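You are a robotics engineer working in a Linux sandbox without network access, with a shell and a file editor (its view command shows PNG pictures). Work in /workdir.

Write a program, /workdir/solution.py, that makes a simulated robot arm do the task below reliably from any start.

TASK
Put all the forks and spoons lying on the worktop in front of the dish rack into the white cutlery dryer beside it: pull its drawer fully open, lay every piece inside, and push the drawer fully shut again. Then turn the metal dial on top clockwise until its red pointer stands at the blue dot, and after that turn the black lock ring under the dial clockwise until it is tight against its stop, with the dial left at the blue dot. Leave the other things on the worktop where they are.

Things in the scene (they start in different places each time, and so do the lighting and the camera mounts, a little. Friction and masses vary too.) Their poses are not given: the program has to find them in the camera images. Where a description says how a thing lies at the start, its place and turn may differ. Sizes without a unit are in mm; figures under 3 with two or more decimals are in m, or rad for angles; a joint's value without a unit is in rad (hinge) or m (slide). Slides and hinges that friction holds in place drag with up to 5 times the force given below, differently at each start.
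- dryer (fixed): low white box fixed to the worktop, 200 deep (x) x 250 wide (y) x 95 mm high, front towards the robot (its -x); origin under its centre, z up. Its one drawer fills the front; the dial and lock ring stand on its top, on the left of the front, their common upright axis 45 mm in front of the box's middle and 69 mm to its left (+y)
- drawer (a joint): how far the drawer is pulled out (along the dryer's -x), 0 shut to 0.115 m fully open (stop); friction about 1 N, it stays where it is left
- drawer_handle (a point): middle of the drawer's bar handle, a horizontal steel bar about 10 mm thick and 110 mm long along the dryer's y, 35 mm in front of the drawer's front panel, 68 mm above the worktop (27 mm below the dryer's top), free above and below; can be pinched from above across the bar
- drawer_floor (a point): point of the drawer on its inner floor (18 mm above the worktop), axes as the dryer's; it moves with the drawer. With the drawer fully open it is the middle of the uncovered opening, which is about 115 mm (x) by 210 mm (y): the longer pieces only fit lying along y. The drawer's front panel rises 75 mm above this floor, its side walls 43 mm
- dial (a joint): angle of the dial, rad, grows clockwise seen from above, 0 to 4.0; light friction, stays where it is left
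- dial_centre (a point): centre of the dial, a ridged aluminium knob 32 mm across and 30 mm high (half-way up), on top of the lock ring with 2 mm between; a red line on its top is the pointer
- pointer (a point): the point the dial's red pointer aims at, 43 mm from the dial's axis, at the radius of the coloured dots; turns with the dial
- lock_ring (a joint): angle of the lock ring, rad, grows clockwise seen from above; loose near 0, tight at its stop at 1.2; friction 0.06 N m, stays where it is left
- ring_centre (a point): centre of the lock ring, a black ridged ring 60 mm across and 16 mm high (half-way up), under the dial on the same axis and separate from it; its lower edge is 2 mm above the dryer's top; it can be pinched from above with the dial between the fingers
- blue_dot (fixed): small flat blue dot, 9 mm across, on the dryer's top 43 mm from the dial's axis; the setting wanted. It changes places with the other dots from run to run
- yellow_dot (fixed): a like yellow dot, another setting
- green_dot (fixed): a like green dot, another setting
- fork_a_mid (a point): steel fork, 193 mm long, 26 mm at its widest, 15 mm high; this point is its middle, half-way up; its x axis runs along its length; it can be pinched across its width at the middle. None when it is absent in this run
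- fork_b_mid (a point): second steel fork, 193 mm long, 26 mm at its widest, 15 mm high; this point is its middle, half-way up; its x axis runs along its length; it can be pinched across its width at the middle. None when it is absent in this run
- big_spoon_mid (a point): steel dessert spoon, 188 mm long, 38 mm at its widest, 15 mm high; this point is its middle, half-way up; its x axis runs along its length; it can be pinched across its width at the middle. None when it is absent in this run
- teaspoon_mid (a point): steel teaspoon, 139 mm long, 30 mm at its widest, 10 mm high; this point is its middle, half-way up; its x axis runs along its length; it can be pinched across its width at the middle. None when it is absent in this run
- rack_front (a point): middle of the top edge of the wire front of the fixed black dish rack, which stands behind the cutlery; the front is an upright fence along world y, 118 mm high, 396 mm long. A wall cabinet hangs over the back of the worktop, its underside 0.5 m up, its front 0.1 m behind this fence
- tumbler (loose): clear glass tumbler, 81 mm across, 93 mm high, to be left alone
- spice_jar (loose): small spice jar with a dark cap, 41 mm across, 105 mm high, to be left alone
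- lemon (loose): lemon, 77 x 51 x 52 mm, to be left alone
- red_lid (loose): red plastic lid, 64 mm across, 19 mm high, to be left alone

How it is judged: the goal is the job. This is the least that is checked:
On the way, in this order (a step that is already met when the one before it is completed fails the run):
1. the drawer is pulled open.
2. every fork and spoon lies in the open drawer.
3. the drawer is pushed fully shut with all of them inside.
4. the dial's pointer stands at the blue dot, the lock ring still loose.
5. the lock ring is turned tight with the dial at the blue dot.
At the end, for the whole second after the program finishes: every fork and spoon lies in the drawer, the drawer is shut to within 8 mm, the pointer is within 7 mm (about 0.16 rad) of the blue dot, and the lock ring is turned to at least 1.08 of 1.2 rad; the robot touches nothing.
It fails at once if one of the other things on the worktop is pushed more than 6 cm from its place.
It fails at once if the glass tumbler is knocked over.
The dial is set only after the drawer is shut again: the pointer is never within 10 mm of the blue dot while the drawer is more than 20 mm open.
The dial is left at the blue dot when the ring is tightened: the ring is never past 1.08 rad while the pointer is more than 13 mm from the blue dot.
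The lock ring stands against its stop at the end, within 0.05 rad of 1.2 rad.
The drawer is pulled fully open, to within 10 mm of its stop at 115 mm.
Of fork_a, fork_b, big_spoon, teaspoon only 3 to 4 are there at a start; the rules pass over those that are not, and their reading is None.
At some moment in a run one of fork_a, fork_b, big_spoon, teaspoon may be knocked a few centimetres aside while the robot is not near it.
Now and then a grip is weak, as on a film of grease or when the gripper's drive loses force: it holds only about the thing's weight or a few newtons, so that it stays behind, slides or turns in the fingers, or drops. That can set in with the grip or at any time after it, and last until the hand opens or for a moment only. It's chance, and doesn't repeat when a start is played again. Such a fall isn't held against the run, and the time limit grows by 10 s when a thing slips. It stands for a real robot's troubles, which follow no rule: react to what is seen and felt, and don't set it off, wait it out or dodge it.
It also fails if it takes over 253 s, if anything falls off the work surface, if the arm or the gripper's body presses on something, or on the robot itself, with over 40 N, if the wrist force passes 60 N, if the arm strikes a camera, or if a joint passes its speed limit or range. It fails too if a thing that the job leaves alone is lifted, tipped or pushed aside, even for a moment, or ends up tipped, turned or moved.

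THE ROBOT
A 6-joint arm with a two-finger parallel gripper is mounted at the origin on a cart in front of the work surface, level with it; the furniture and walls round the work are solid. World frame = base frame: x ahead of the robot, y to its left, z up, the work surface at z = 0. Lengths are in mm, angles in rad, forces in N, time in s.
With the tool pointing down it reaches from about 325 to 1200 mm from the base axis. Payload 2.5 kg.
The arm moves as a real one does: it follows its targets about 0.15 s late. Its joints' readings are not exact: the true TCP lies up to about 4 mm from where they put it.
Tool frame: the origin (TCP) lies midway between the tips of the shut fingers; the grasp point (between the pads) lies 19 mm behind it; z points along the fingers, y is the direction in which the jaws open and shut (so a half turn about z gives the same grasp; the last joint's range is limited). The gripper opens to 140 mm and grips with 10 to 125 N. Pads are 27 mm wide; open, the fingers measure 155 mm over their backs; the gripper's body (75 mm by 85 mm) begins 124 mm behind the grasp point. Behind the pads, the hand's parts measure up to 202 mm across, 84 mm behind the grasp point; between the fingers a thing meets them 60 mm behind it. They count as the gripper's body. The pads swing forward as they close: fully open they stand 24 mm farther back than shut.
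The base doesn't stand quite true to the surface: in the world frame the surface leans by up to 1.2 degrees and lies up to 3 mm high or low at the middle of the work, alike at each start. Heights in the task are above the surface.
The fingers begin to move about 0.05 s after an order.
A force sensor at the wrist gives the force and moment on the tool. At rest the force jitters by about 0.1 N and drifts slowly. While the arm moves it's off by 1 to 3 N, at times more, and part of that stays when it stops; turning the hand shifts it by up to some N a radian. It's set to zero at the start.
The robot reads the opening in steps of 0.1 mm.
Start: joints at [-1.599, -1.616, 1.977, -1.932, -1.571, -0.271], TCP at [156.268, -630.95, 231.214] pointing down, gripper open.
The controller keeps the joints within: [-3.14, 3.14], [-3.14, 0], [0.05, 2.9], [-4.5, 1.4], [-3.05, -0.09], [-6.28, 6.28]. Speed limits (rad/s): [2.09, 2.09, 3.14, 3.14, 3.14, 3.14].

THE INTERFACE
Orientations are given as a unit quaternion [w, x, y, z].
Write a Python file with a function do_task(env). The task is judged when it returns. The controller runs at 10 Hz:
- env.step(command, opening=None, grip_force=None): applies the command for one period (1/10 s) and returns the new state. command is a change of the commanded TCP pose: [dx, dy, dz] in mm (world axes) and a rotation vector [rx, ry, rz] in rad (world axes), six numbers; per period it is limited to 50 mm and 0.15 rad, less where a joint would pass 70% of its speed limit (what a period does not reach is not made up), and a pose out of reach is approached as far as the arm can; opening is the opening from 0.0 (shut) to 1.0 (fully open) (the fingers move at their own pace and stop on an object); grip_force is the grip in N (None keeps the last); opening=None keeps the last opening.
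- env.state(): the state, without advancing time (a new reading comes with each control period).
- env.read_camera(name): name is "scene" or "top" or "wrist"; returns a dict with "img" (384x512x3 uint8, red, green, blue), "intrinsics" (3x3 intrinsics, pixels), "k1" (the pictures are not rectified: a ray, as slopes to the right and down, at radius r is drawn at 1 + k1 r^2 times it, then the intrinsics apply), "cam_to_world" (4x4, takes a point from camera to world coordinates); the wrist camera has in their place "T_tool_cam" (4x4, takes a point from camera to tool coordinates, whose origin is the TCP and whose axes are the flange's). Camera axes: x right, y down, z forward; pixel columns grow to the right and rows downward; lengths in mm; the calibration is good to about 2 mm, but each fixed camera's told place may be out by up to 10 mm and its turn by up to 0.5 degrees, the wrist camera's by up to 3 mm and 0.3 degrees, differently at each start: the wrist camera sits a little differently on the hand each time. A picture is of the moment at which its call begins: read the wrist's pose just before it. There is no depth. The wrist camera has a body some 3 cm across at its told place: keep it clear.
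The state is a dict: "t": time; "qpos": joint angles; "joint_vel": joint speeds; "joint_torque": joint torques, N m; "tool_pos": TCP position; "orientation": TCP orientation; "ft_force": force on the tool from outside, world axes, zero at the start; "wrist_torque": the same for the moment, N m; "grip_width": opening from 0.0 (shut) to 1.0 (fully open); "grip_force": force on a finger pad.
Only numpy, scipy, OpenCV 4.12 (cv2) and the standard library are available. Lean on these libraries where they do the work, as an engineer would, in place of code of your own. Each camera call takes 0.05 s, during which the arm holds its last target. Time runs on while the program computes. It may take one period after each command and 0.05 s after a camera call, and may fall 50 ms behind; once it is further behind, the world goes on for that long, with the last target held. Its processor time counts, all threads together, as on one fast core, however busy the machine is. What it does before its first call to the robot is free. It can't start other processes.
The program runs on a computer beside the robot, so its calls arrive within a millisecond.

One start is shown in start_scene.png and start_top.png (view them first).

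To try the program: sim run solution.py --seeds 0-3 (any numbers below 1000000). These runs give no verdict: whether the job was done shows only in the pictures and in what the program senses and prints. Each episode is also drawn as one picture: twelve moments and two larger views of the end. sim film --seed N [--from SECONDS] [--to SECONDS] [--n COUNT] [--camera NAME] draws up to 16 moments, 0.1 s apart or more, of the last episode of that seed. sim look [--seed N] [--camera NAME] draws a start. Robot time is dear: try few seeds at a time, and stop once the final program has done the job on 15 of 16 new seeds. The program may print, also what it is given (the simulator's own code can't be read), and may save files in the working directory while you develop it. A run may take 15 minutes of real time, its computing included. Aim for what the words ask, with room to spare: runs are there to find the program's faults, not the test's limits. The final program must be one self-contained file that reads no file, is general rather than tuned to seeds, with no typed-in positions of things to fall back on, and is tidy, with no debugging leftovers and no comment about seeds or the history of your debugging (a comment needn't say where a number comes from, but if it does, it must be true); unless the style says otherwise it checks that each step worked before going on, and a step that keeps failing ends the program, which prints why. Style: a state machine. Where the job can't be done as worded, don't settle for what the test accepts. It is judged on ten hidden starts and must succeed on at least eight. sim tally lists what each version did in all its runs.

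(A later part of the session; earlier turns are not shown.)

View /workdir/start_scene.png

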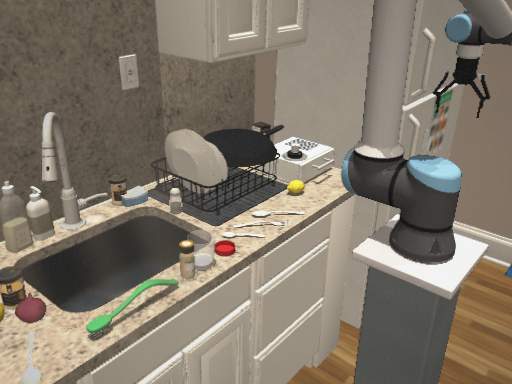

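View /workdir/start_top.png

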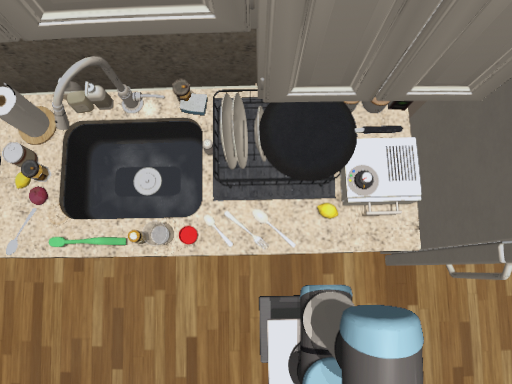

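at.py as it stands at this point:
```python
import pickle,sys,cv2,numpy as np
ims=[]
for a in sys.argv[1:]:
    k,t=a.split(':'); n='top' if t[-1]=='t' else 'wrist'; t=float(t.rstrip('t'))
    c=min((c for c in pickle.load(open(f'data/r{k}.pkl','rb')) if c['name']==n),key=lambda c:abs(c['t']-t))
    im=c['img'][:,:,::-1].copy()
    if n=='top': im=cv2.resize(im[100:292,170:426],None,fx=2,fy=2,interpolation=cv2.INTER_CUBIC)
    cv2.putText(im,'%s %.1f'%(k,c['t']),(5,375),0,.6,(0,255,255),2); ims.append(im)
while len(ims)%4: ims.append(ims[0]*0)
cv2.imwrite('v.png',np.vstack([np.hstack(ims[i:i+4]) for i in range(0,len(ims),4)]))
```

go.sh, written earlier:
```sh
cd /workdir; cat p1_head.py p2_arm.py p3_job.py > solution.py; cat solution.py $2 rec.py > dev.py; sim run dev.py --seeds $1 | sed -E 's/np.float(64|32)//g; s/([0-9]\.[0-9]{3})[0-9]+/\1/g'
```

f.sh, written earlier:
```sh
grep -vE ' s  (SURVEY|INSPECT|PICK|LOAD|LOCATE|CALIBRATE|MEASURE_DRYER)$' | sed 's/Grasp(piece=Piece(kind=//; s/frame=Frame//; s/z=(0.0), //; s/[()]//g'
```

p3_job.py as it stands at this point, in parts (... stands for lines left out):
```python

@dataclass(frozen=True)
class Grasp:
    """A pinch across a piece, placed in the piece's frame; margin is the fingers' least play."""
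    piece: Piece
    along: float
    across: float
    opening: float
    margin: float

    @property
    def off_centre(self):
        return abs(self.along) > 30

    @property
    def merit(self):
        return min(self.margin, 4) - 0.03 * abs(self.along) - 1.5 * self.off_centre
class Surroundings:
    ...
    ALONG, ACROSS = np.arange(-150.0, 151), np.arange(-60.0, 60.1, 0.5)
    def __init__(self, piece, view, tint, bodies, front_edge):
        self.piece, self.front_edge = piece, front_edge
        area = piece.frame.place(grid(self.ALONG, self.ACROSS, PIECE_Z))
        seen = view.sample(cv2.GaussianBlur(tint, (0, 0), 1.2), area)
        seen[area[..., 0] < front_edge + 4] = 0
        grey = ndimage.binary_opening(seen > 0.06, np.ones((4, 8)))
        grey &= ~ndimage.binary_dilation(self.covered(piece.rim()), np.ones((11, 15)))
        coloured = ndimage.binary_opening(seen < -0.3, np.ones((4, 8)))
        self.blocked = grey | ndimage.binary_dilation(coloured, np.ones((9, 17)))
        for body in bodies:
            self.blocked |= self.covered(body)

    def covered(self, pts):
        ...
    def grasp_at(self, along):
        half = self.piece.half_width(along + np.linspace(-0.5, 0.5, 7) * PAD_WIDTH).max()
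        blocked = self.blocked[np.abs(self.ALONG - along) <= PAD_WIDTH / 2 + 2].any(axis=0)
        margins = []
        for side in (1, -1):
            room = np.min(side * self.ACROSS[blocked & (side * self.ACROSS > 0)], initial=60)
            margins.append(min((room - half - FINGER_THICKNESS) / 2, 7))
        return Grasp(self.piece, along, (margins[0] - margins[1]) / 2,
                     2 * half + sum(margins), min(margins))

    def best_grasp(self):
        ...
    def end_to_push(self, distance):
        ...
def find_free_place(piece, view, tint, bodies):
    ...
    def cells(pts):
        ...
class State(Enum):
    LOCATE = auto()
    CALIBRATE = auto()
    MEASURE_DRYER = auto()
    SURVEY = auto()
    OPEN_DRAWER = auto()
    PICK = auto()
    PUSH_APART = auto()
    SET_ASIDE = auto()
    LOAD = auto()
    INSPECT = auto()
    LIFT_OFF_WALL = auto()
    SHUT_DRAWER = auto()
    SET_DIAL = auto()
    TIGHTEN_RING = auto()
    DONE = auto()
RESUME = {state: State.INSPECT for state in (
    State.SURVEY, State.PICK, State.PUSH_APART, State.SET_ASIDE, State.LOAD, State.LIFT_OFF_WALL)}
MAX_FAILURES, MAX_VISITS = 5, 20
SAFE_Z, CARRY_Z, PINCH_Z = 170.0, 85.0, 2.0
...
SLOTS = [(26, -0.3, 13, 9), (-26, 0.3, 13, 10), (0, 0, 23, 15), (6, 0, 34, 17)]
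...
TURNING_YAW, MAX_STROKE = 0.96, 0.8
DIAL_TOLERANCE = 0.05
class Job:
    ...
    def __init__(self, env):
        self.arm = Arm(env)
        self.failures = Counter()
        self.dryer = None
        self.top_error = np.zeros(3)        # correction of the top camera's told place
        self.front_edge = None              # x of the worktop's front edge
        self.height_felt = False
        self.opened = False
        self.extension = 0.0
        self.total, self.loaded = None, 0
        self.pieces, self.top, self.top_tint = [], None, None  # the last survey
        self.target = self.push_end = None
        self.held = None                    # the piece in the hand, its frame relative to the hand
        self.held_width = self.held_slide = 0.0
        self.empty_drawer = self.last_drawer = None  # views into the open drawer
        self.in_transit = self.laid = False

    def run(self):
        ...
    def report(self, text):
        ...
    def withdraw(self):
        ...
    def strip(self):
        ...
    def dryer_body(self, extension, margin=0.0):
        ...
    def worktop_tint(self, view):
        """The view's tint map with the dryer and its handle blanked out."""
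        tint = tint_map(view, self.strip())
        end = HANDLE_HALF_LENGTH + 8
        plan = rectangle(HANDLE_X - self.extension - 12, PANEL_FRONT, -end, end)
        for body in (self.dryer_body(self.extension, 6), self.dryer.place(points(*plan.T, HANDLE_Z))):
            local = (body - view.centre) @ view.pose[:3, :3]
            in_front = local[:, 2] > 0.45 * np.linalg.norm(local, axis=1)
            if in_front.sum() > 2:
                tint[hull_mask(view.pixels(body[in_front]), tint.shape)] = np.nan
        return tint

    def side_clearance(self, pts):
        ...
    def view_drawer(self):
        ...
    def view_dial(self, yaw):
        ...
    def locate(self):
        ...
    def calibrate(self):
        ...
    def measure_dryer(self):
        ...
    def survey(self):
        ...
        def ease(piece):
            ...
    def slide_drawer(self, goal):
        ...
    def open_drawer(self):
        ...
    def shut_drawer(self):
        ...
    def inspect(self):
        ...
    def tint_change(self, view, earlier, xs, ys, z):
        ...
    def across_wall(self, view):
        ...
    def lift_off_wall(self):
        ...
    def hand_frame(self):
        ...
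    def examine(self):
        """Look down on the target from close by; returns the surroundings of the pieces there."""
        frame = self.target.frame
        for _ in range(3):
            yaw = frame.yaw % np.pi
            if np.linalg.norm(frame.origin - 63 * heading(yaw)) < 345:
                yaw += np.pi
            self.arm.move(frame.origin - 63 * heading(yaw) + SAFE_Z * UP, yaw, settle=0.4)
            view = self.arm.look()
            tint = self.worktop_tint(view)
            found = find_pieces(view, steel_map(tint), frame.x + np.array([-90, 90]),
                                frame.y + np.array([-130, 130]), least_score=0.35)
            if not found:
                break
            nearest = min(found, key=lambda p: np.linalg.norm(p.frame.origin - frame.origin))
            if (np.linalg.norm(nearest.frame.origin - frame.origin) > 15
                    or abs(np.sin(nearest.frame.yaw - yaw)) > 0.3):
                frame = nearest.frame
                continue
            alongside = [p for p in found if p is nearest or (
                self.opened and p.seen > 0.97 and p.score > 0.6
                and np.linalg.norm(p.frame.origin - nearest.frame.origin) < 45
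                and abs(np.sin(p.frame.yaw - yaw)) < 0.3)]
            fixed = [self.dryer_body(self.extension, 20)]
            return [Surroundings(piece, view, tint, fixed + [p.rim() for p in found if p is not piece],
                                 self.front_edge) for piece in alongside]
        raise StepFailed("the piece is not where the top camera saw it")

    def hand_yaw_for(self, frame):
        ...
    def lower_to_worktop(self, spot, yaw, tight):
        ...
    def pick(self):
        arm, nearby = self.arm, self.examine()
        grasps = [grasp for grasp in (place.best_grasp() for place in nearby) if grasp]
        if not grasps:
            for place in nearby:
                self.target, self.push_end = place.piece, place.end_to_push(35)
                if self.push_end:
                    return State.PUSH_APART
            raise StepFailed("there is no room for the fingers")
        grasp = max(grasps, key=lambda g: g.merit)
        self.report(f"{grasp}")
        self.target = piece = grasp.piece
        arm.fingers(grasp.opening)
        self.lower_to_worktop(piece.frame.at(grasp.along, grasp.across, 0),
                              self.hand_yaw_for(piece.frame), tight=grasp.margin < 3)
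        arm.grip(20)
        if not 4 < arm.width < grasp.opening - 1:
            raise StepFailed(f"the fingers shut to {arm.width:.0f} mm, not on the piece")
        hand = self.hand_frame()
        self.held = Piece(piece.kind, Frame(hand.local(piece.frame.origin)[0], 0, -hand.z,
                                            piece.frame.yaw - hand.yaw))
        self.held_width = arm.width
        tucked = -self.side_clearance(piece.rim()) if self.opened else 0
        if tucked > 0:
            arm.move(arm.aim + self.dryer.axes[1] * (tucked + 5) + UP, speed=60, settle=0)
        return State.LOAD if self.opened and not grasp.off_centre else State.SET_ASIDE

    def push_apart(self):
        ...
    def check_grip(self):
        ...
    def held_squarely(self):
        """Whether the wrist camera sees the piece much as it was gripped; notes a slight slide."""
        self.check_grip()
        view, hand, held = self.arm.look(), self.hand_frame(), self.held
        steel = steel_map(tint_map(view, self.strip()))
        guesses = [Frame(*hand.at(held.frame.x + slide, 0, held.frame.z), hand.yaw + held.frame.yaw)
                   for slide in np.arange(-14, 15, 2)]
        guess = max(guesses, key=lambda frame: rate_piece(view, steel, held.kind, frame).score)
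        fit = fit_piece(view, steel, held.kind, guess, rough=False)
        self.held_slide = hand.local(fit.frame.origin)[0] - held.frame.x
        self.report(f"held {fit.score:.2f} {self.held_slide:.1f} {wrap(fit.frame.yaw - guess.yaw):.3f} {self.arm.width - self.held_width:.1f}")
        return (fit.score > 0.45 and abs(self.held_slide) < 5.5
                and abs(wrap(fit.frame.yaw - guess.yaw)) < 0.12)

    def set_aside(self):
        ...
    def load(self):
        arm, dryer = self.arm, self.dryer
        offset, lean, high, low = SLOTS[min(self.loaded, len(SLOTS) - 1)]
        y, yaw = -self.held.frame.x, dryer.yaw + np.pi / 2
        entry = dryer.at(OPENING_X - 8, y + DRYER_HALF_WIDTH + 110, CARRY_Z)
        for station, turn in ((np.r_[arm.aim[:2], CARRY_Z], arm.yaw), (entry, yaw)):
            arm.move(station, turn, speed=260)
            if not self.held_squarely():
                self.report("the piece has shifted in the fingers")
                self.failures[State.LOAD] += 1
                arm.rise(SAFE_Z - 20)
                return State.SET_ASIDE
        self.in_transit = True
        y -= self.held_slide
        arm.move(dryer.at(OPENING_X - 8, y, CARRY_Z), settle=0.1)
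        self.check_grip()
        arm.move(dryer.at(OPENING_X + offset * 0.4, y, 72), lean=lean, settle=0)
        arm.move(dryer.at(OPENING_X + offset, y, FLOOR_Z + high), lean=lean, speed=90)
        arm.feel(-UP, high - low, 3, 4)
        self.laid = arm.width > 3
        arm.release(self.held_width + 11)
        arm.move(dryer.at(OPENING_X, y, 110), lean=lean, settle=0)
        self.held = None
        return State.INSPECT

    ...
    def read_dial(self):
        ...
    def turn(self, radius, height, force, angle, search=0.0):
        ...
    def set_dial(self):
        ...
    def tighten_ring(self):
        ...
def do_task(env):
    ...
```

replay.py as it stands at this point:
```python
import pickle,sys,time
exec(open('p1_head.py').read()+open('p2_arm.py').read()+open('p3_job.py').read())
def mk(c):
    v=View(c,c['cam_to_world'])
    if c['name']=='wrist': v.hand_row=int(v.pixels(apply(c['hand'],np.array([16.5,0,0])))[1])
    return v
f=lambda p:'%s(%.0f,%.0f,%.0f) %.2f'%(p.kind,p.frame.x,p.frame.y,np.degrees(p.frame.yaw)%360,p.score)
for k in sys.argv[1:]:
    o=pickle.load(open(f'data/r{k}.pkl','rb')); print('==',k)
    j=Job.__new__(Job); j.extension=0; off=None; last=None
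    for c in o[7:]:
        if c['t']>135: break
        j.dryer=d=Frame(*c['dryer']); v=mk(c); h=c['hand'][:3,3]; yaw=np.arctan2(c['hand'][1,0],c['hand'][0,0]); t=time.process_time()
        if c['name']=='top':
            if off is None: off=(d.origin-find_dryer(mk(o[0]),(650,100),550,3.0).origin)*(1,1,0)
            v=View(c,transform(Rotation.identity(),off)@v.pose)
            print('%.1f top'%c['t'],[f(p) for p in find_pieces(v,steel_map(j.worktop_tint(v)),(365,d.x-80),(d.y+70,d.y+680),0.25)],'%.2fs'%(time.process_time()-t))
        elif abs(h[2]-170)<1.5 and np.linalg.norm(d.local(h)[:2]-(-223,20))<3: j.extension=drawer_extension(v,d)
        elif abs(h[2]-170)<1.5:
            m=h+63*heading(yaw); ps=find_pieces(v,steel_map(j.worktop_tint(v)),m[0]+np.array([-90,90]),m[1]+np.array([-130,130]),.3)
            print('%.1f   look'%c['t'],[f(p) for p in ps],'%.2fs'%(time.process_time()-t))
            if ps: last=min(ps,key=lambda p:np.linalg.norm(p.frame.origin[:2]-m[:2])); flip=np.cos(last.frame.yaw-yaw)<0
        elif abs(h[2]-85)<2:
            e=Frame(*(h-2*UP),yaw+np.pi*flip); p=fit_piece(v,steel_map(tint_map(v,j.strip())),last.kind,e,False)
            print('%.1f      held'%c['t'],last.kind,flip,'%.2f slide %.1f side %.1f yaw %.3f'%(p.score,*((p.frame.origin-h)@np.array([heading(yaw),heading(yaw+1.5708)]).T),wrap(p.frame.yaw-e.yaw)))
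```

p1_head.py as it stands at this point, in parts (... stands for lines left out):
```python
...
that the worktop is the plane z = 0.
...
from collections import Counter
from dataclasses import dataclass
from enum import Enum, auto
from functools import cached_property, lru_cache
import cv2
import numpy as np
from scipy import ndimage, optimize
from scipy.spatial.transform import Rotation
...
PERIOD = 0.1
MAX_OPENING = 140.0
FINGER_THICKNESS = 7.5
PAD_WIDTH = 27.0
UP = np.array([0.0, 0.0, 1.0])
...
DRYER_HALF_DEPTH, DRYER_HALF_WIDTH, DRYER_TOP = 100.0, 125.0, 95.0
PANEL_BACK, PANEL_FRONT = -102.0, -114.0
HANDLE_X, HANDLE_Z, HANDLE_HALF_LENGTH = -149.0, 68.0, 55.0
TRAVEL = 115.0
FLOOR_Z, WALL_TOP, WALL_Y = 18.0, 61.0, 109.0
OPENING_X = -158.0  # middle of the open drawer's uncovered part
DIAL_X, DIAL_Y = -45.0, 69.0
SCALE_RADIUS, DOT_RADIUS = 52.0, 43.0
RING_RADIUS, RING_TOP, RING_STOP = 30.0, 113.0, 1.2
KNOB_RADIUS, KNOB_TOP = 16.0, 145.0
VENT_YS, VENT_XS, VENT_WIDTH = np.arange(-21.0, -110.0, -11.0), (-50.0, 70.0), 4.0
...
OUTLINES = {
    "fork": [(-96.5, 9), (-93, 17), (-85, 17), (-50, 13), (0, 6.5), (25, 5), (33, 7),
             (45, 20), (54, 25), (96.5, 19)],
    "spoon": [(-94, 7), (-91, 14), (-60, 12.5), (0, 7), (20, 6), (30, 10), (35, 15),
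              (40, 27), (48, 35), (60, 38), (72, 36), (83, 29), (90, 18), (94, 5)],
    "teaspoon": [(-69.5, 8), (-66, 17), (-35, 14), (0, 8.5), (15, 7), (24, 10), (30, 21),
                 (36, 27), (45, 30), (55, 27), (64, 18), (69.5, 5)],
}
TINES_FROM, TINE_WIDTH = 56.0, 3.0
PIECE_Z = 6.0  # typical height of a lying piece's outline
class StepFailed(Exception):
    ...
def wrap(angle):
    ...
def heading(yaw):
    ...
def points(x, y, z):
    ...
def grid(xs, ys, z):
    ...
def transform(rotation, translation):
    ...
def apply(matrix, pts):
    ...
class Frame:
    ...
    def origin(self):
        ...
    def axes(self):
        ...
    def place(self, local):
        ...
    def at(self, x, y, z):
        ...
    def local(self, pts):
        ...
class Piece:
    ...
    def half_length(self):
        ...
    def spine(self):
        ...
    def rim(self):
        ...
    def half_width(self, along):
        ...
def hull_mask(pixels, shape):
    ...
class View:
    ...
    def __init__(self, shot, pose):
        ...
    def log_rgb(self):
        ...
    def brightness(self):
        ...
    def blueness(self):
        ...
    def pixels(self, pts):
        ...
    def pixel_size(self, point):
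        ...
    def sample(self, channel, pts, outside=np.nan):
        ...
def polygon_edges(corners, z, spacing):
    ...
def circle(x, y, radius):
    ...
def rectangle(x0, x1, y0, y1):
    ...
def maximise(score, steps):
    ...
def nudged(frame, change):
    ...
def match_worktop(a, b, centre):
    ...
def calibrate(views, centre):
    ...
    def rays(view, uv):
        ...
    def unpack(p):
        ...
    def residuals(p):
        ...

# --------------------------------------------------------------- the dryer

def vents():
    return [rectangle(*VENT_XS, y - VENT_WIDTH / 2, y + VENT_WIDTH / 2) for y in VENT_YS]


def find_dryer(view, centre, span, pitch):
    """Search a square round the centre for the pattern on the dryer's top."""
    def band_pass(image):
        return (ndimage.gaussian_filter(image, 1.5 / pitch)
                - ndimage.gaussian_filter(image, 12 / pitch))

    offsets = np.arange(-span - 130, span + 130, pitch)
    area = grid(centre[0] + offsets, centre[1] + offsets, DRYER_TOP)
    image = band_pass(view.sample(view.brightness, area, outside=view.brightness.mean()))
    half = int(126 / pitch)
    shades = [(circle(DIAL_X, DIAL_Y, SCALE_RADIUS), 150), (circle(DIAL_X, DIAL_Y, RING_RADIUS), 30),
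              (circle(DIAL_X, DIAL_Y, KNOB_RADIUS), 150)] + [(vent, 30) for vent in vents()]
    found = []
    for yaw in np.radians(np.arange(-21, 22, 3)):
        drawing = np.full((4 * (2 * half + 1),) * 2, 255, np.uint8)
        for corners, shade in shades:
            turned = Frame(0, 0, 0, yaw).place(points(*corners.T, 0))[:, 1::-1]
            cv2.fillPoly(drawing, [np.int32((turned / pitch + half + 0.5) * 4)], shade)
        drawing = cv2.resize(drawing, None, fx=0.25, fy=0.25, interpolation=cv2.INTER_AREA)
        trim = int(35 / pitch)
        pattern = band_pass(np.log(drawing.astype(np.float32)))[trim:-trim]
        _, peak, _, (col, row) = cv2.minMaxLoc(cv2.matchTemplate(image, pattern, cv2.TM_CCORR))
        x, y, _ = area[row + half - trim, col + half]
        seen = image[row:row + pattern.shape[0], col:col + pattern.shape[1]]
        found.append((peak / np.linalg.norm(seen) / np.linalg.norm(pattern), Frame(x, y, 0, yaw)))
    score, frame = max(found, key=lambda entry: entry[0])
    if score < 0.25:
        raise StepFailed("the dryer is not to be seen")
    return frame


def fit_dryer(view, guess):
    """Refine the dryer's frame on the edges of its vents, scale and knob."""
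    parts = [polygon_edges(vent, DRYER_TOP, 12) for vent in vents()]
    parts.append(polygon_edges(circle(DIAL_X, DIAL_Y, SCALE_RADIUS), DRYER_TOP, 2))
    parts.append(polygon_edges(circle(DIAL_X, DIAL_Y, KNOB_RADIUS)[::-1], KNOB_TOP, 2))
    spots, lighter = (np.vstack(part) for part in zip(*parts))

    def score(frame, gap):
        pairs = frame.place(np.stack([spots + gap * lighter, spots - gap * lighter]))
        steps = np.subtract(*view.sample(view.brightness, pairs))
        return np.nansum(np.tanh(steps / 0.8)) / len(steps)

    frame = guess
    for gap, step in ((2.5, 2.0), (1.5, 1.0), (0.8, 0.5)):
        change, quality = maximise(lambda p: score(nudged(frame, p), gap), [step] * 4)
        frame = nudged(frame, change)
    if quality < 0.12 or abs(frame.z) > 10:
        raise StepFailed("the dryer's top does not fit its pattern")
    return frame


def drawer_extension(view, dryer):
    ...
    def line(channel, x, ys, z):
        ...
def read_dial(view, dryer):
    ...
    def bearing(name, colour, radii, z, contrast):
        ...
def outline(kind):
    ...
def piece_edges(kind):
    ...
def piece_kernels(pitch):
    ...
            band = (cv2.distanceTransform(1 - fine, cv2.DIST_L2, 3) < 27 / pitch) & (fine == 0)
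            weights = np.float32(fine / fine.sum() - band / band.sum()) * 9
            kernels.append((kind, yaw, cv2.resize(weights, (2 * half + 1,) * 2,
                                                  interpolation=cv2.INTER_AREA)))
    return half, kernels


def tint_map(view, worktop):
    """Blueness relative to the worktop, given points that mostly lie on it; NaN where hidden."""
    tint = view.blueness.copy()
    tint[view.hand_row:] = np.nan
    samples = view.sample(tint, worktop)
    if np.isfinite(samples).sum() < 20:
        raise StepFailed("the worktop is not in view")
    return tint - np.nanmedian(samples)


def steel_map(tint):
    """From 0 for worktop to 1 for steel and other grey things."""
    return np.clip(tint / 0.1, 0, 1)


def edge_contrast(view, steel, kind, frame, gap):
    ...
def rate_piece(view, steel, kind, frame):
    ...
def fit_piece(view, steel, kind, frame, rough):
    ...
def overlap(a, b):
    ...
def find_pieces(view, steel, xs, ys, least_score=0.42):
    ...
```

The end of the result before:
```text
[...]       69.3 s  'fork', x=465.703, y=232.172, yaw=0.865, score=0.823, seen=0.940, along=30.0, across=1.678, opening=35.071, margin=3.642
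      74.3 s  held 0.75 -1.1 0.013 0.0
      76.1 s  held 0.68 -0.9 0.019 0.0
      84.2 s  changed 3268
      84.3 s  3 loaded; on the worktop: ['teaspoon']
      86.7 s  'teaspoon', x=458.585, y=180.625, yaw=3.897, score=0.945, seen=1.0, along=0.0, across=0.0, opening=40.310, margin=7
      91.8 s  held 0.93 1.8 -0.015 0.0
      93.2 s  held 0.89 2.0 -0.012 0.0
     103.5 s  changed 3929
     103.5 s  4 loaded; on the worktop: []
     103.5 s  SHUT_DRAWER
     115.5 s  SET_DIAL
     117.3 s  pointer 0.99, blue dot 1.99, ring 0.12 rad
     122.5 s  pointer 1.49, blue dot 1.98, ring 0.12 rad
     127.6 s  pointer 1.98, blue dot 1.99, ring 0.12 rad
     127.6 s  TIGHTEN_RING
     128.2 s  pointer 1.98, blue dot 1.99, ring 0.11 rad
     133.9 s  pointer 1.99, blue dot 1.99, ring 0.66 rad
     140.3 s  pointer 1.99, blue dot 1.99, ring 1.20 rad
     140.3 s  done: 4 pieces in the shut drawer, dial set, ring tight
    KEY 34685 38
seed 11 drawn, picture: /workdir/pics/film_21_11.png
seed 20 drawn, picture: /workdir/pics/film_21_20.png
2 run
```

```bash
cd /workdir; python3 - <<'E'
s=open('p3_job.py').read()
s=s.replace("63 * heading(yaw)) < 345","80 * heading(yaw)) < 345").replace("63 * heading(yaw) + SAFE_Z * UP","80 * heading(yaw) + 190 * UP")
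open('p3_job.py','w').write(s)
E
cat > drop.py <<'E'

_drops=None; _st=Arm.step
def _step(self,*a,**k):
    global _drops
    _st(self,*a,**k); j=self.job
    if j.total and _drops is None: _drops=[150,75] if j.total==4 else [40,115]
    if j.in_transit and j.held and _drops and self.width>5 and abs(self.position[2]-CARRY_Z)<4 and j.dryer.local(self.position)[1]<_drops[0]+20 and j.loaded>=2-len(_drops) and j.cur=='LOAD':
        print('DROP at',j.dryer.local(self.position)); _drops.pop(0); self.fingers(45); self.fingers(0)
Arm.step=_step
_rp=Job.report
def _r(self,t):
    if t.isupper(): self.cur=t
    _rp(self,t)
Job.report=_r
Job.shut_drawer=lambda self: State.DONE
E
bash go.sh 1,2 drop.py | bash f.sh
```

```text
seed 1: ran 1.82 s, 0.17 s of it while the program computed
  peaks forces smoothed over 0.04 s; joint_speed as a share of its limit: {'wrist_N': 0.03, 'joint_speed': 0.0}
  printed:
       0.1 s  LOCATE failed: the dryer is not to be seen
       0.2 s  LOCATE failed: the dryer is not to be seen
       0.2 s  LOCATE failed: the dryer is not to be seen
       0.3 s  LOCATE failed: the dryer is not to be seen
       0.5 s  LOCATE failed: the dryer is not to be seen
       0.5 s  giving up: LOCATE keeps failing
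    KEY 33842 5
seed 2: ran 131.38 s, 6.48 s of it while the program computed
  peaks forces smoothed over 0.04 s; joint_speed as a share of its limit: {'wrist_N': 22.42, 'joint_speed': 0.52}
  printed:
      17.4 s  0 loaded; on the worktop: ['spoon', 'fork', 'fork', 'teaspoon']
      17.4 s  OPEN_DRAWER
      29.5 s  0 loaded; on the worktop: ['spoon', 'fork', 'fork', 'teaspoon']
      31.1 s  'fork', x=453.098, y=33.711, yaw=0.694, score=0.917, seen=1.0, along=0.0, across=0.0, opening=36.795, margin=7
      38.2 s  held 0.88 -0.5 -0.008 0.0
      39.5 s  held 0.83 0.8 -0.007 0.0
    DROP at [-165.410  145.485   84.952]
      41.0 s  LOAD failed: the piece has slipped out of the fingers
      44.4 s  changed 0
      44.4 s  0 loaded; on the worktop: ['spoon', 'fork', 'fork', 'teaspoon']
      47.4 s  'fork', x=478.116, y=-0.275, yaw=1.750, score=0.816, seen=0.994, along=15.0, across=0.701, opening=36.209, margin=5.596
      52.5 s  held 0.82 -0.9 0.014 0.0
      53.3 s  held 0.79 -0.5 0.013 0.0
      60.5 s  changed 1411
      60.6 s  1 loaded; on the worktop: ['spoon', 'fork', 'teaspoon']
      62.6 s  'fork', x=473.500, y=135.387, yaw=0.706, score=0.909, seen=1.0, along=0.0, across=0.0, opening=36.795, margin=7
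      67.7 s  held 0.83 0.1 -0.010 0.0
      69.0 s  held 0.80 0.9 -0.009 0.0
    DROP at [-165.310   83.443   85.017]
      70.5 s  LOAD failed: the piece has slipped out of the fingers
      73.9 s  changed 1246
      73.9 s  2 loaded; on the worktop: ['spoon', 'teaspoon']
      76.8 s  'spoon', x=469.207, y=325.093, yaw=0.599, score=0.958, seen=1.0, along=np.int6430, across=0.0, opening=49.377, margin=7
      82.1 s  held -0.00 -5.7 -0.039 0.0
      82.1 s  the piece has shifted in the fingers
      82.8 s  SET_ASIDE
      92.3 s  2 loaded; on the worktop: ['spoon', 'teaspoon']
      94.8 s  'spoon', x=469.263, y=211.196, yaw=0.596, score=0.939, seen=1.0, along=np.int640, across=0.0, opening=44.609, margin=7
      99.9 s  held 0.89 -0.5 -0.009 0.0
     101.5 s  held 0.94 -0.3 0.001 0.0
     109.3 s  changed 2478
     109.4 s  3 loaded; on the worktop: ['teaspoon']
     112.1 s  'teaspoon', x=439.748, y=267.400, yaw=0.581, score=0.877, seen=1.0, along=0.0, across=0.0, opening=40.310, margin=7
     117.8 s  held 0.91 0.2 0.011 0.0
     119.8 s  held 0.95 0.3 -0.014 0.0
     129.8 s  changed 927
     129.9 s  4 loaded; on the worktop: []
     129.9 s  SHUT_DRAWER
     129.9 s  done: 4 pieces in the shut drawer, dial set, ring tight
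    KEY 32775 40
seed 2 drawn, picture: /workdir/pics/film_23_2.png
2 run
```

```bash
cd /workdir; python3 at.py 32775:44.4 32775:47.4 32775:73.9 32775:76.8 32775:82.1 32775:94.8 32775:129.8 33842:0t
cat > t6.py <<'E'
import pickle,glob,re
src=open('p1_head.py').read().replace('''    if score < 0.25:
        raise StepFailed("the dryer is not to be seen")
    return frame''','''    return [(round(float(s),2),int(f.x),int(f.y),round(np.degrees(f.yaw))) for s,f in sorted(found,key=lambda e:-e[0])[:5]]''')
exec(src)
for f in sorted(glob.glob('data/r*.pkl')+glob.glob('data/d*.pkl')):
    c=pickle.load(open(f,'rb'))[0]; print(f,find_dryer(View(c,c['cam_to_world']),(650,100),550,3.0))
E
python3 t6.py
```

View /workdir/v.png

```text
data/d11.pkl [(0.35, 612, -238, -6), (0.32, 615, -238, -3), (0.26, 612, -247, -9), (0.25, 597, -253, -21), (0.25, 600, -250, -18)]
data/d14.pkl [(0.34, 657, -232, 6), (0.34, 654, -232, 3), (0.26, 663, -232, 9), (0.25, 450, 341, -6), (0.24, 456, 344, -3)]
data/d17.pkl [(0.34, 645, -241, 0), (0.34, 642, -241, -3), (0.25, 651, -241, 3), (0.21, 654, -238, 6), (0.2, 660, -238, 9)]
data/d20.pkl [(0.34, 663, -250, 0), (0.28, 666, -250, 3), (0.23, 660, -250, -3), (0.22, 450, 329, -9), (0.21, 441, 326, -15)]
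data/d23.pkl [(0.32, 651, -244, -3), (0.32, 645, -241, -6), (0.28, 645, -253, -9), (0.26, 630, -253, -18), (0.26, 627, -256, -21)]
data/d8.pkl [(0.33, 627, -241, 3), (0.31, 633, -241, 6), (0.25, 600, -262, -21), (0.25, 639, -235, 12), (0.24, 603, -259, -18)]
data/r31560.pkl [(0.33, 627, -241, 3), (0.31, 633, -241, 6), (0.25, 600, -262, -21), (0.25, 639, -235, 12), (0.24, 603, -259, -18)]
data/r31585.pkl [(0.35, 612, -238, -6), (0.32, 615, -238, -3), (0.26, 612, -247, -9), (0.25, 597, -253, -21), (0.25, 600, -250, -18)]
data/r31627.pkl [(0.34, 657, -232, 6), (0.34, 654, -232, 3), (0.26, 663, -232, 9), (0.25, 450, 341, -6), (0.24, 456, 344, -3)]
data/r32775.pkl [(0.35, 642, -244, -3), (0.34, 639, -244, -6), (0.3, 636, -253, -9), (0.28, 624, -256, -18), (0.28, 621, -259, -21)]
data/r33553.pkl [(0.34, 645, -241, 0), (0.34, 642, -241, -3), (0.25, 651, -241, 3), (0.21, 654, -238, 6), (0.2, 639, -241, -6)]
data/r33842.pkl [(0.27, 666, -211, 6), (0.23, 666, -220, 3), (0.21, 636, -235, -21), (0.21, 687, -202, 21), (0.2, 684, -205, 18)]
data/r34685.pkl [(0.34, 663, -250, 0), (0.28, 666, -250, 3), (0.23, 660, -250, -3), (0.22, 450, 329, -9), (0.21, 441, 326, -15)]
```

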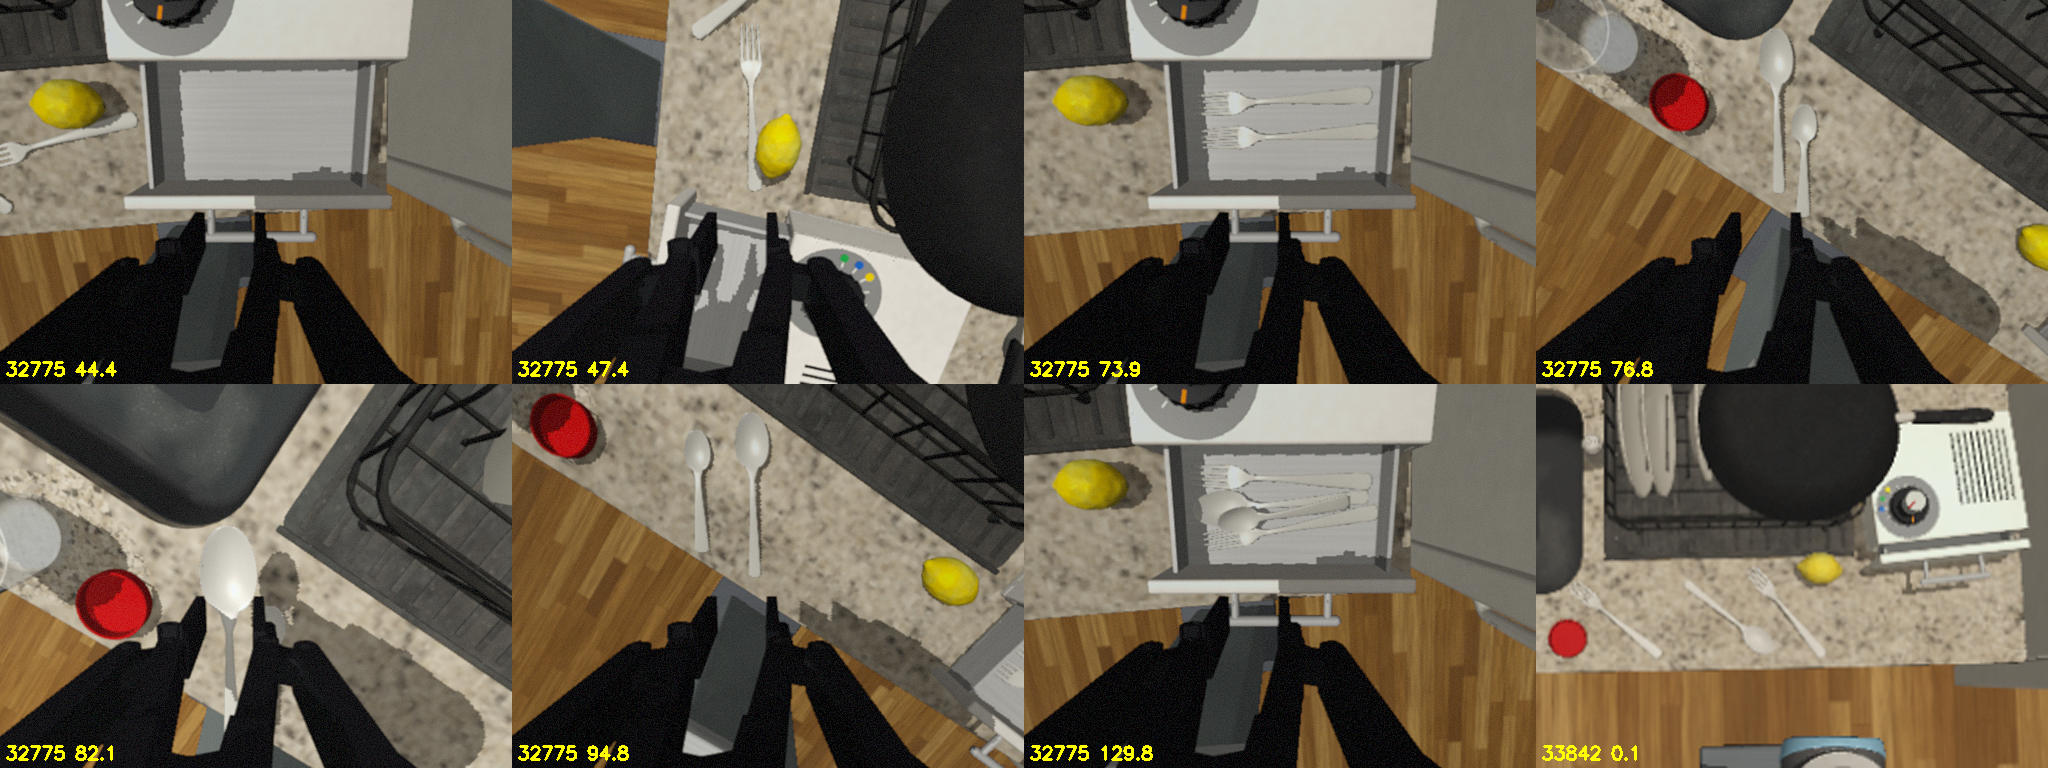

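```bash
cd /workdir; mkdir -p tops; for s in $(seq 30 69); do f=$(sim look --seed $s --camera top | awk '{print $2}'); mv $f tops/$s.png; done; for f in $(awk '{print $2}' looks.txt); do cp $f tops/; done
python3 - <<'E'
s=open('p1_head.py').read()
a=s.index("def find_dryer("); b=s.index("def fit_dryer(")
s=s[:a]+'''def find_dryer(view, centre, span, pitch):
    """Search a square round the centre for the pattern on the dryer's top."""
    offsets = np.arange(-span - 130, span + 130, pitch)
    area = grid(centre[0] + offsets, centre[1] + offsets, DRYER_TOP)
    image = view.sample(view.brightness, area, outside=view.brightness.mean())
    half = int(130 / pitch)

    def draw(shapes, yaw):
        fine = np.zeros((4 * (2 * half + 1),) * 2, np.uint8)
        for corners, shade in shapes:
            turned = Frame(0, 0, 0, yaw).place(points(*corners.T, 0))[:, 1::-1]
            cv2.fillPoly(fine, [np.int32((turned / pitch + half + 0.5) * 4)], shade)
        return cv2.resize(np.float32(fine), None, fx=0.25, fy=0.25, interpolation=cv2.INTER_AREA)

    dark = [(circle(DIAL_X, DIAL_Y, SCALE_RADIUS), 90), (circle(DIAL_X, DIAL_Y, RING_RADIUS), 220)]
    dark += [(vent, 220) for vent in vents()]
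    # The knob stands too tall to be seen in place, and the rear left corner may be hidden.
    used = [(np.array([(-95, -120), (80, -120), (80, 20), (10, 120), (-95, 120)]), 1),
            (circle(DIAL_X, DIAL_Y, RING_RADIUS - 4), 0)]
    found = []
    for yaw in np.radians(np.arange(-18, 19, 3)):
        pattern = np.log(255 - ndimage.gaussian_filter(draw(dark, yaw), 0.7))
        fit = cv2.matchTemplate(image, pattern, cv2.TM_CCOEFF_NORMED, mask=np.uint8(draw(used, yaw) > 0.5))
        _, peak, _, (col, row) = cv2.minMaxLoc(np.where(np.abs(fit) <= 1, fit, 0))
        found.append((peak, Frame(*area[row + half, col + half, :2], 0, yaw)))
    score, frame = max(found, key=lambda entry: entry[0])
    if score < 0.25:
        raise StepFailed("the dryer is not to be seen")
    return frame


'''+s[b:]
open('p1_head.py','w').write(s)
E
cat > t6.py <<'E'
import pickle,glob,re,time
src=open('p1_head.py').read()
src=re.sub(r'''    if score < 0.\d+:
        raise StepFailed\("the dryer is not to be seen"\)
    return frame''','''    fit=np.where(np.abs(fit)<=1,fit,0); r,c=np.indices(fit.shape); far=np.hypot(area[half,half,0]+r*pitch-frame.x,area[half,half,1]+c*pitch-frame.y)>50
    return (round(score,2),int(frame.x),int(frame.y),round(np.degrees(frame.yaw)),round(float(fit[far].max(initial=0)),2))''',src)
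exec(src)
for f in sorted(glob.glob('data/r*.pkl')+glob.glob('data/d*.pkl')):
    o=pickle.load(open(f,'rb')); c=o[0]; t=time.process_time(); r=find_dryer(View(c,c['cam_to_world']),(650,100),550,3.0); t=time.process_time()-t
    w=o[3] if 'data/d' in f else o[min(5,len(o)-1)]
    print(f,r,find_dryer(View(w,w['cam_to_world']),r[1:3],35,2.0),'%.2f'%t)
print([find_dryer(View(dict(c,img=cv2.imread(f)[:,:,::-1]),c['cam_to_world']),(650,100),550,3.0) for f in sorted(glob.glob('tops/*'))])
E
python3 t6.py
cat > t7.py <<'E'
import sys; sys.argv=sys.argv[:1]
exec(open('replay.py').read())
o=pickle.load(open('data/r32775.pkl','rb')); c=min(o,key=lambda c:abs(c['t']-82.1)); v=mk(c)
j=Job.__new__(Job); j.dryer=Frame(*c['dryer']); t=tint_map(v,j.strip())
cv2.imwrite('v.png',np.hstack([np.uint8(np.clip(128+np.nan_to_num(t)*600,0,255)),np.uint8(np.nan_to_num(steel_map(t))*255)]))
E
python3 t7.py
```

View /workdir/v.png

```text
data/d11.pkl (0.72, 612, -238, -6, 0.41) (0.78, 619, -239, -6, 0.01) 1.73
data/d14.pkl (0.82, 654, -232, 3, 0.42) (0.51, 653, -243, 6, 0.11) 1.71
data/d17.pkl (0.81, 642, -241, 0, 0.42) (0.52, 655, -250, -3, 0.04) 1.89
data/d20.pkl (0.73, 663, -250, 0, 0.43) (0.57, 662, -237, 0, 0.05) 1.62
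data/d23.pkl (0.72, 648, -244, -3, 0.44) (0.64, 647, -237, -3, 0.08) 2.47
data/d8.pkl (0.85, 627, -241, 3, 0.42) (0.67, 626, -234, 3, 0.09) 2.02
data/r31560.pkl (0.85, 627, -241, 3, 0.42) (0.36, 628, -238, 0, 0.08) 1.97
data/r31585.pkl (0.72, 612, -238, -6, 0.41) (0.58, 627, -239, -6, 0.02) 1.63
data/r31627.pkl (0.82, 654, -232, 3, 0.42) (0.53, 653, -241, 3, 0.07) 1.96
data/r32775.pkl (0.75, 639, -244, -3, 0.4) (0.63, 632, -243, -3, 0.16) 1.75
data/r33553.pkl (0.81, 642, -241, 0, 0.42) (0.5, 655, -246, 0, 0.03) 1.64
data/r33842.pkl (0.54, 660, -211, 6, 0.42) (0.49, 661, -212, 6, 0.0) 1.87
data/r34685.pkl (0.73, 663, -250, 0, 0.43) (0.65, 662, -237, 0, 0.07) 1.89
[(0.71, 621, -274, -3, 0.41), (0.77, 645, -265, -3, 0.42), (0.64, 660, -256, -3, 0.42), (0.73, 627, -283, -3, 0.43), (0.8, 612, -259, 3, 0.45), (0.83, 618, -268, 3, 0.4), (0.81, 606, -286, -3, 0.41), (0.82, 594, -274, 0, 0.41), (0.77, 585, -286, 0, 0.41), (0.78, 651, -283, -3, 0.43), (0.76, 621, -292, -9, 0.39), (0.79, 645, -268, 3, 0.4), (0.81, 612, -268, 0, 0.4), (0.82, 651, -280, 3, 0.43), (0.76, 618, -289, 6, 0.41), (0.74, 621, -262, 3, 0.41), (0.75, 666, -298, 0, 0.43), (0.73, 615, -280, -6, 0.42), (0.81, 618, -262, 3, 0.43), (0.79, 606, -280, -3, 0.4), (0.77, 627, -265, 3, 0.4), (0.83, 603, -250, -6, 0.41), (0.75, 636, -259, -6, 0.43), (0.76, 609, -286, 3, 0.4), (0.82, 612, -259, 0, 0.41), (0.59, 660, -241, -3, 0.43), (0.74, 642, -262, 3, 0.39), (0.81, 621, -289, -3, 0.42), (0.63, 669, -244, -3, 0.42), (0.68, 645, -244, 0, 0.42), (0.74, 624, -304, 3, 0.4), (0.77, 633, -283, 3, 0.41), (0.68, 648, -271, -3, 0.42), (0.8, 591, -283, 0, 0.42), (0.81, 627, -289, -3, 0.43), (0.72, 615, -259, -3, 0.42), (0.82, 612, -262, 0, 0.44), (0.76, 618, -298, -3, 0.41), (0.76, 570, -253, 0, 0.39), (0.83, 630, -253, 3, 0.44), (0.77, 642, -292, 0, 0.42), (0.81, 663, -247, -3, 0.39), (0.71, 591, -280, -6, 0.41), (0.84, 609, -247, -6, 0.42), (0.77, 660, -286, -3, 0.4), (0.75, 639, -277, 3, 0.42), (0.67, 657, -277, -6, 0.41),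 (0.64, 669, -274, -3, 0.42), (0.76, 666, -289, -3, 0.42), (0.82, 630, -271, -6, 0.42), (0.81, 633, -253, -6, 0.43), (0.73, 663, -250, 0, 0.43), (0.78, 612, -250, -6, 0.43), (0.82, 606, -271, 0, 0.43), (0.74, 633, -244, -6, 0.45), (0.79, 639, -262, -3, 0.43), (0.83, 594, -253, -3, 0.43), (0.84, 633, -268, -3, 0.4), (0.59, 675, -241, -3, 0.43), (0.85, 624, -253, 3, 0.42)]
```

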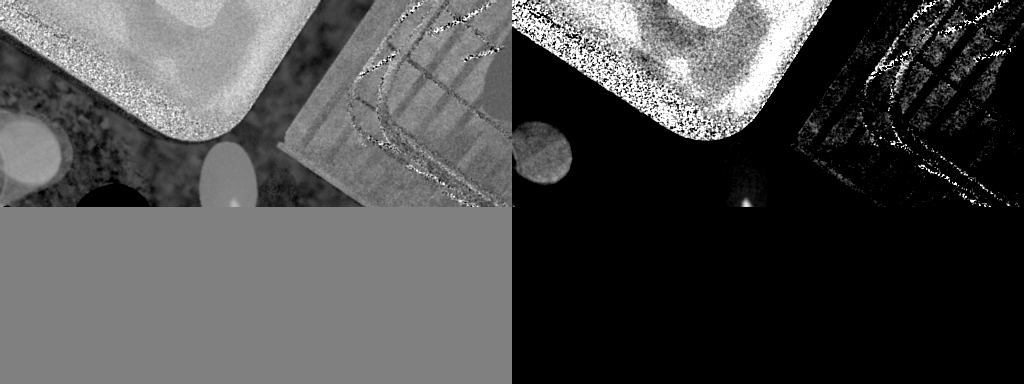

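```bash
cd /workdir; python3 - <<'E'
s=open('p1_head.py').read()
s=s.replace("[(-95, -120), (80, -120), (80, 20), (10, 120), (-95, 120)]","[(-95, -120), (35, -120), (35, 35), (-25, 120), (-95, 120)]").replace("and the rear left corner may be hidden","and the pan may hide the rear")
a=s.index("def tint_map("); b=s.index("def steel_map(")
s=s[:a]+'''def tint_map(view, level):
    """Blueness relative to the worktop's level; NaN where the hand may show."""
    tint = view.blueness - level
    tint[view.hand_row:] = np.nan
    return tint


def worktop_level(view, worktop):
    """The worktop's blueness, given points that mostly lie on it."""
    samples = view.sample(tint_map(view, 0.0), worktop)
    if np.isfinite(samples).sum() < 20:
        raise StepFailed("the worktop is not in view")
    return np.nanmedian(samples)


'''+s[b:]
open('p1_head.py','w').write(s)
s=open('p3_job.py').read()
s=s.replace('''        tint = tint_map(view, self.strip())
        end''','''        tint = tint_map(view, worktop_level(view, self.strip()))
        end''')
s=s.replace("steel_map(tint_map(view, self.strip()))","steel_map(tint_map(view, self.wrist_level))")
s=s.replace('''            tint = self.worktop_tint(view)
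            found''','''            tint, self.wrist_level = self.worktop_tint(view), worktop_level(view, self.strip())
            found''')
s=s.replace("        self.target = self.push_end = None\n","        self.target = self.push_end = None\n        self.wrist_level = None             # the worktop's blueness in the last close look\n")
s=s.replace('''    opening: float
    margin: float
''','''    opening: float
    margin: float
    retreat: np.ndarray  # how to slide the piece clear before lifting it
''')
s=s.replace('''        self.blocked = grey | ndimage.binary_dilation(coloured, np.ones((9, 17)))
''','''        coloured = ndimage.binary_dilation(coloured, np.ones((11, 21)))
        # A coloured thing such as the lemon may bulge over the piece.
        overhang = np.argwhere(coloured & self.covered(piece.rim()))
        side = np.sign(self.ACROSS[overhang[:, 1]].mean()) if len(overhang) else 0
        self.retreat = -14 * side * piece.frame.axes[1]
        self.blocked = grey | coloured
''')
s=s.replace("sum(margins), min(margins))","sum(margins), min(margins), self.retreat)")
s=s.replace('''        tucked = -self.side_clearance(piece.rim()) if self.opened else 0
        if tucked > 0:
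            arm.move(arm.aim + self.dryer.axes[1] * (tucked + 5) + UP, speed=60, settle=0)
''','''        tucked = max(4 - self.side_clearance(piece.rim()), 0) if self.opened else 0
        retreat = grasp.retreat + tucked * self.dryer.axes[1]
        if retreat.any():
            arm.move(arm.aim + retreat, speed=50, settle=0)
''')
s=s.replace("entry = dryer.at(OPENING_X - 8,","entry = dryer.at(OPENING_X - 26,")
open('p3_job.py','w').write(s)
E
python3 t6.py | tail -14 | cut -c1-2000
sed -i 's/_drops=\[150,75\] if j.total==4 else \[40,115\]/_drops=[25,112]/' drop.py; bash go.sh 1 drop.py | bash f.sh
```

```text
data/d11.pkl (0.73, 615, -238, -3, 0.47) (0.81, 624, -241, -6, 0.04) 2.04
data/d14.pkl (0.82, 654, -232, 3, 0.45) (0.77, 653, -243, 6, 0.23) 2.18
data/d17.pkl (0.82, 645, -241, 0, 0.5) (0.79, 656, -250, -3, 0.06) 1.71
data/d20.pkl (0.75, 663, -250, 0, 0.46) (0.8, 662, -237, 0, 0.05) 1.74
data/d23.pkl (0.72, 648, -241, -3, 0.47) (0.79, 647, -236, -3, 0.1) 1.70
data/d8.pkl (0.85, 627, -241, 3, 0.48) (0.75, 628, -234, 3, 0.1) 1.69
data/r31560.pkl (0.85, 627, -241, 3, 0.48) (0.45, 628, -238, 0, 0.08) 1.56
data/r31585.pkl (0.73, 615, -238, -3, 0.47) (0.82, 626, -239, -6, 0.06) 2.16
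data/r31627.pkl (0.82, 654, -232, 3, 0.45) (0.78, 657, -241, 6, 0.18) 2.23
data/r32775.pkl (0.75, 639, -244, -3, 0.49) (0.83, 634, -243, -3, 0.1) 1.88
data/r33553.pkl (0.82, 645, -241, 0, 0.5) (0.78, 654, -246, 0, 0.03) 1.87
data/r33842.pkl (0.8, 666, -211, 6, 0.47) (0.74, 665, -210, 6, 0.0) 2.02
data/r34685.pkl (0.75, 663, -250, 0, 0.46) (0.85, 664, -237, 0, 0.07) 1.74
[(0.71, 624, -274, 0, 0.45), (0.78, 648, -265, 0, 0.47), (0.83, 663, -256, -3, 0.51), (0.74, 624, -283, -6, 0.51), (0.8, 612, -259, 3, 0.53), (0.82, 618, -268, 3, 0.5), (0.8, 606, -286, -3, 0.47), (0.81, 594, -274, 0, 0.5), (0.77, 585, -286, 0, 0.48), (0.78, 651, -283, -3, 0.51), (0.76, 621, -292, -9, 0.47), (0.83, 648, -268, 3, 0.48), (0.8, 612, -268, 0, 0.48), (0.81, 651, -280, 3, 0.51), (0.76, 615, -289, 3, 0.47), (0.74, 621, -262, 3, 0.48), (0.75, 666, -298, 0, 0.46), (0.74, 615, -283, -6, 0.49), (0.81, 618, -262, 3, 0.5), (0.79, 609, -280, 0, 0.47), (0.78, 627, -265, 3, 0.5), (0.82, 603, -250, -6, 0.49), (0.75, 636, -259, -6, 0.5), (0.77, 609, -286, 3, 0.44), (0.82, 612, -259, 0, 0.49), (0.82, 663, -241, -3, 0.47), (0.74, 642, -265, 3, 0.46), (0.8, 621, -289, -3, 0.5), (0.79, 669, -244, -6, 0.49), (0.83, 651, -244, 0, 0.49), (0.74, 624, -304, 3, 0.49), (0.78, 633, -283, 3, 0.49), (0.78, 645, -271, -6, 0.51), (0.8, 588, -283, -3, 0.5), (0.81, 627, -289, -3, 0.52), (0.72, 612, -256, -3, 0.47), (0.83, 615, -262, 3, 0.53), (0.77, 618, -298, -3, 0.49), (0.76, 570, -253, 0, 0.46), (0.83, 630, -253, 3, 0.52), (0.79, 639, -292, 0, 0.46), (0.81, 663, -247, -3, 0.46), (0.72, 588, -280, -9, 0.46), (0.84, 609, -247, -6, 0.47), (0.76, 660, -286, -3, 0.49), (0.75, 639, -277, 3, 0.45), (0.75, 660, -277, -6, 0.48), (0.8, 669, -271, -3, 0.47), (0.76, 666, -289, -3, 0.5), (0.82, 630, -271, -6, 0.5), (0.82, 633, -253, -6, 0.47), (0.75, 663, -250, 0, 0.46), (0.8, 615, -250, -6, 0.52), (0.82, 606, -271, 0, 0.52), (0.74, 636, -244, -6, 0.47), (0.82, 636, -262, -6, 0.51), (0.82, 594, -253, -3, 0.49), (0.84, 633, -268,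 -3, 0.48), (0.8, 678, -241, -3, 0.51), (0.85, 624, -253, 3, 0.48)]
seed 1: ran 81.58 s, 5.78 s of it while the program computed
  peaks forces smoothed over 0.04 s; joint_speed as a share of its limit: {'wrist_N': 15.69, 'joint_speed': 0.5}
  printed:
      18.1 s  0 loaded; on the worktop: ['spoon', 'fork', 'fork']
      18.1 s  OPEN_DRAWER
      30.9 s  0 loaded; on the worktop: ['spoon', 'fork', 'fork']
      32.6 s  'fork', x=463.490, y=31.398, yaw=0.677, score=0.912, seen=1.0, along=0.0, across=0.0, opening=36.795, margin=7, retreat=array[-0.,  0.,  0.]
      40.3 s  held 0.86 -0.0 -0.015 0.0
      41.9 s  held 0.64 0.3 -0.021 0.0
    DROP at [-168.001   30.968   85.115]
      43.4 s  LOAD failed: the piece has slipped out of the fingers
      46.8 s  changed 2647
      46.8 s  1 loaded; on the worktop: ['spoon', 'fork']
      49.4 s  'spoon', x=456.095, y=128.519, yaw=4.020, score=0.881, seen=1.0, along=np.int640, across=0.0, opening=44.609, margin=7, retreat=array[ 0., -0.,  0.]
      55.1 s  held 0.94 1.9 -0.007 0.0
      56.4 s  held 0.89 1.8 -0.011 0.0
    DROP at [-174.120  114.063   85.102]
      57.9 s  LOAD failed: the piece has slipped out of the fingers
      61.3 s  changed 4618
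      61.3 s  2 loaded; on the worktop: ['fork']
      64.4 s  'fork', x=427.078, y=364.963, yaw=0.866, score=0.922, seen=1.0, along=-24.0, across=-0.936, opening=33.617, margin=5.127, retreat=array[10.665, -9.069, -0.        ]
      69.7 s  held 0.86 -0.1 -0.018 0.0
      72.3 s  held 0.82 0.0 -0.020 0.0
      80.1 s  changed 3683
      80.2 s  3 loaded; on the worktop: []
      80.2 s  SHUT_DRAWER
      80.2 s  done: 3 pieces in the shut drawer, dial set, ring tight
    KEY 33842 26
seed 1 drawn, picture: /workdir/pics/film_24_1.png
1 run
```

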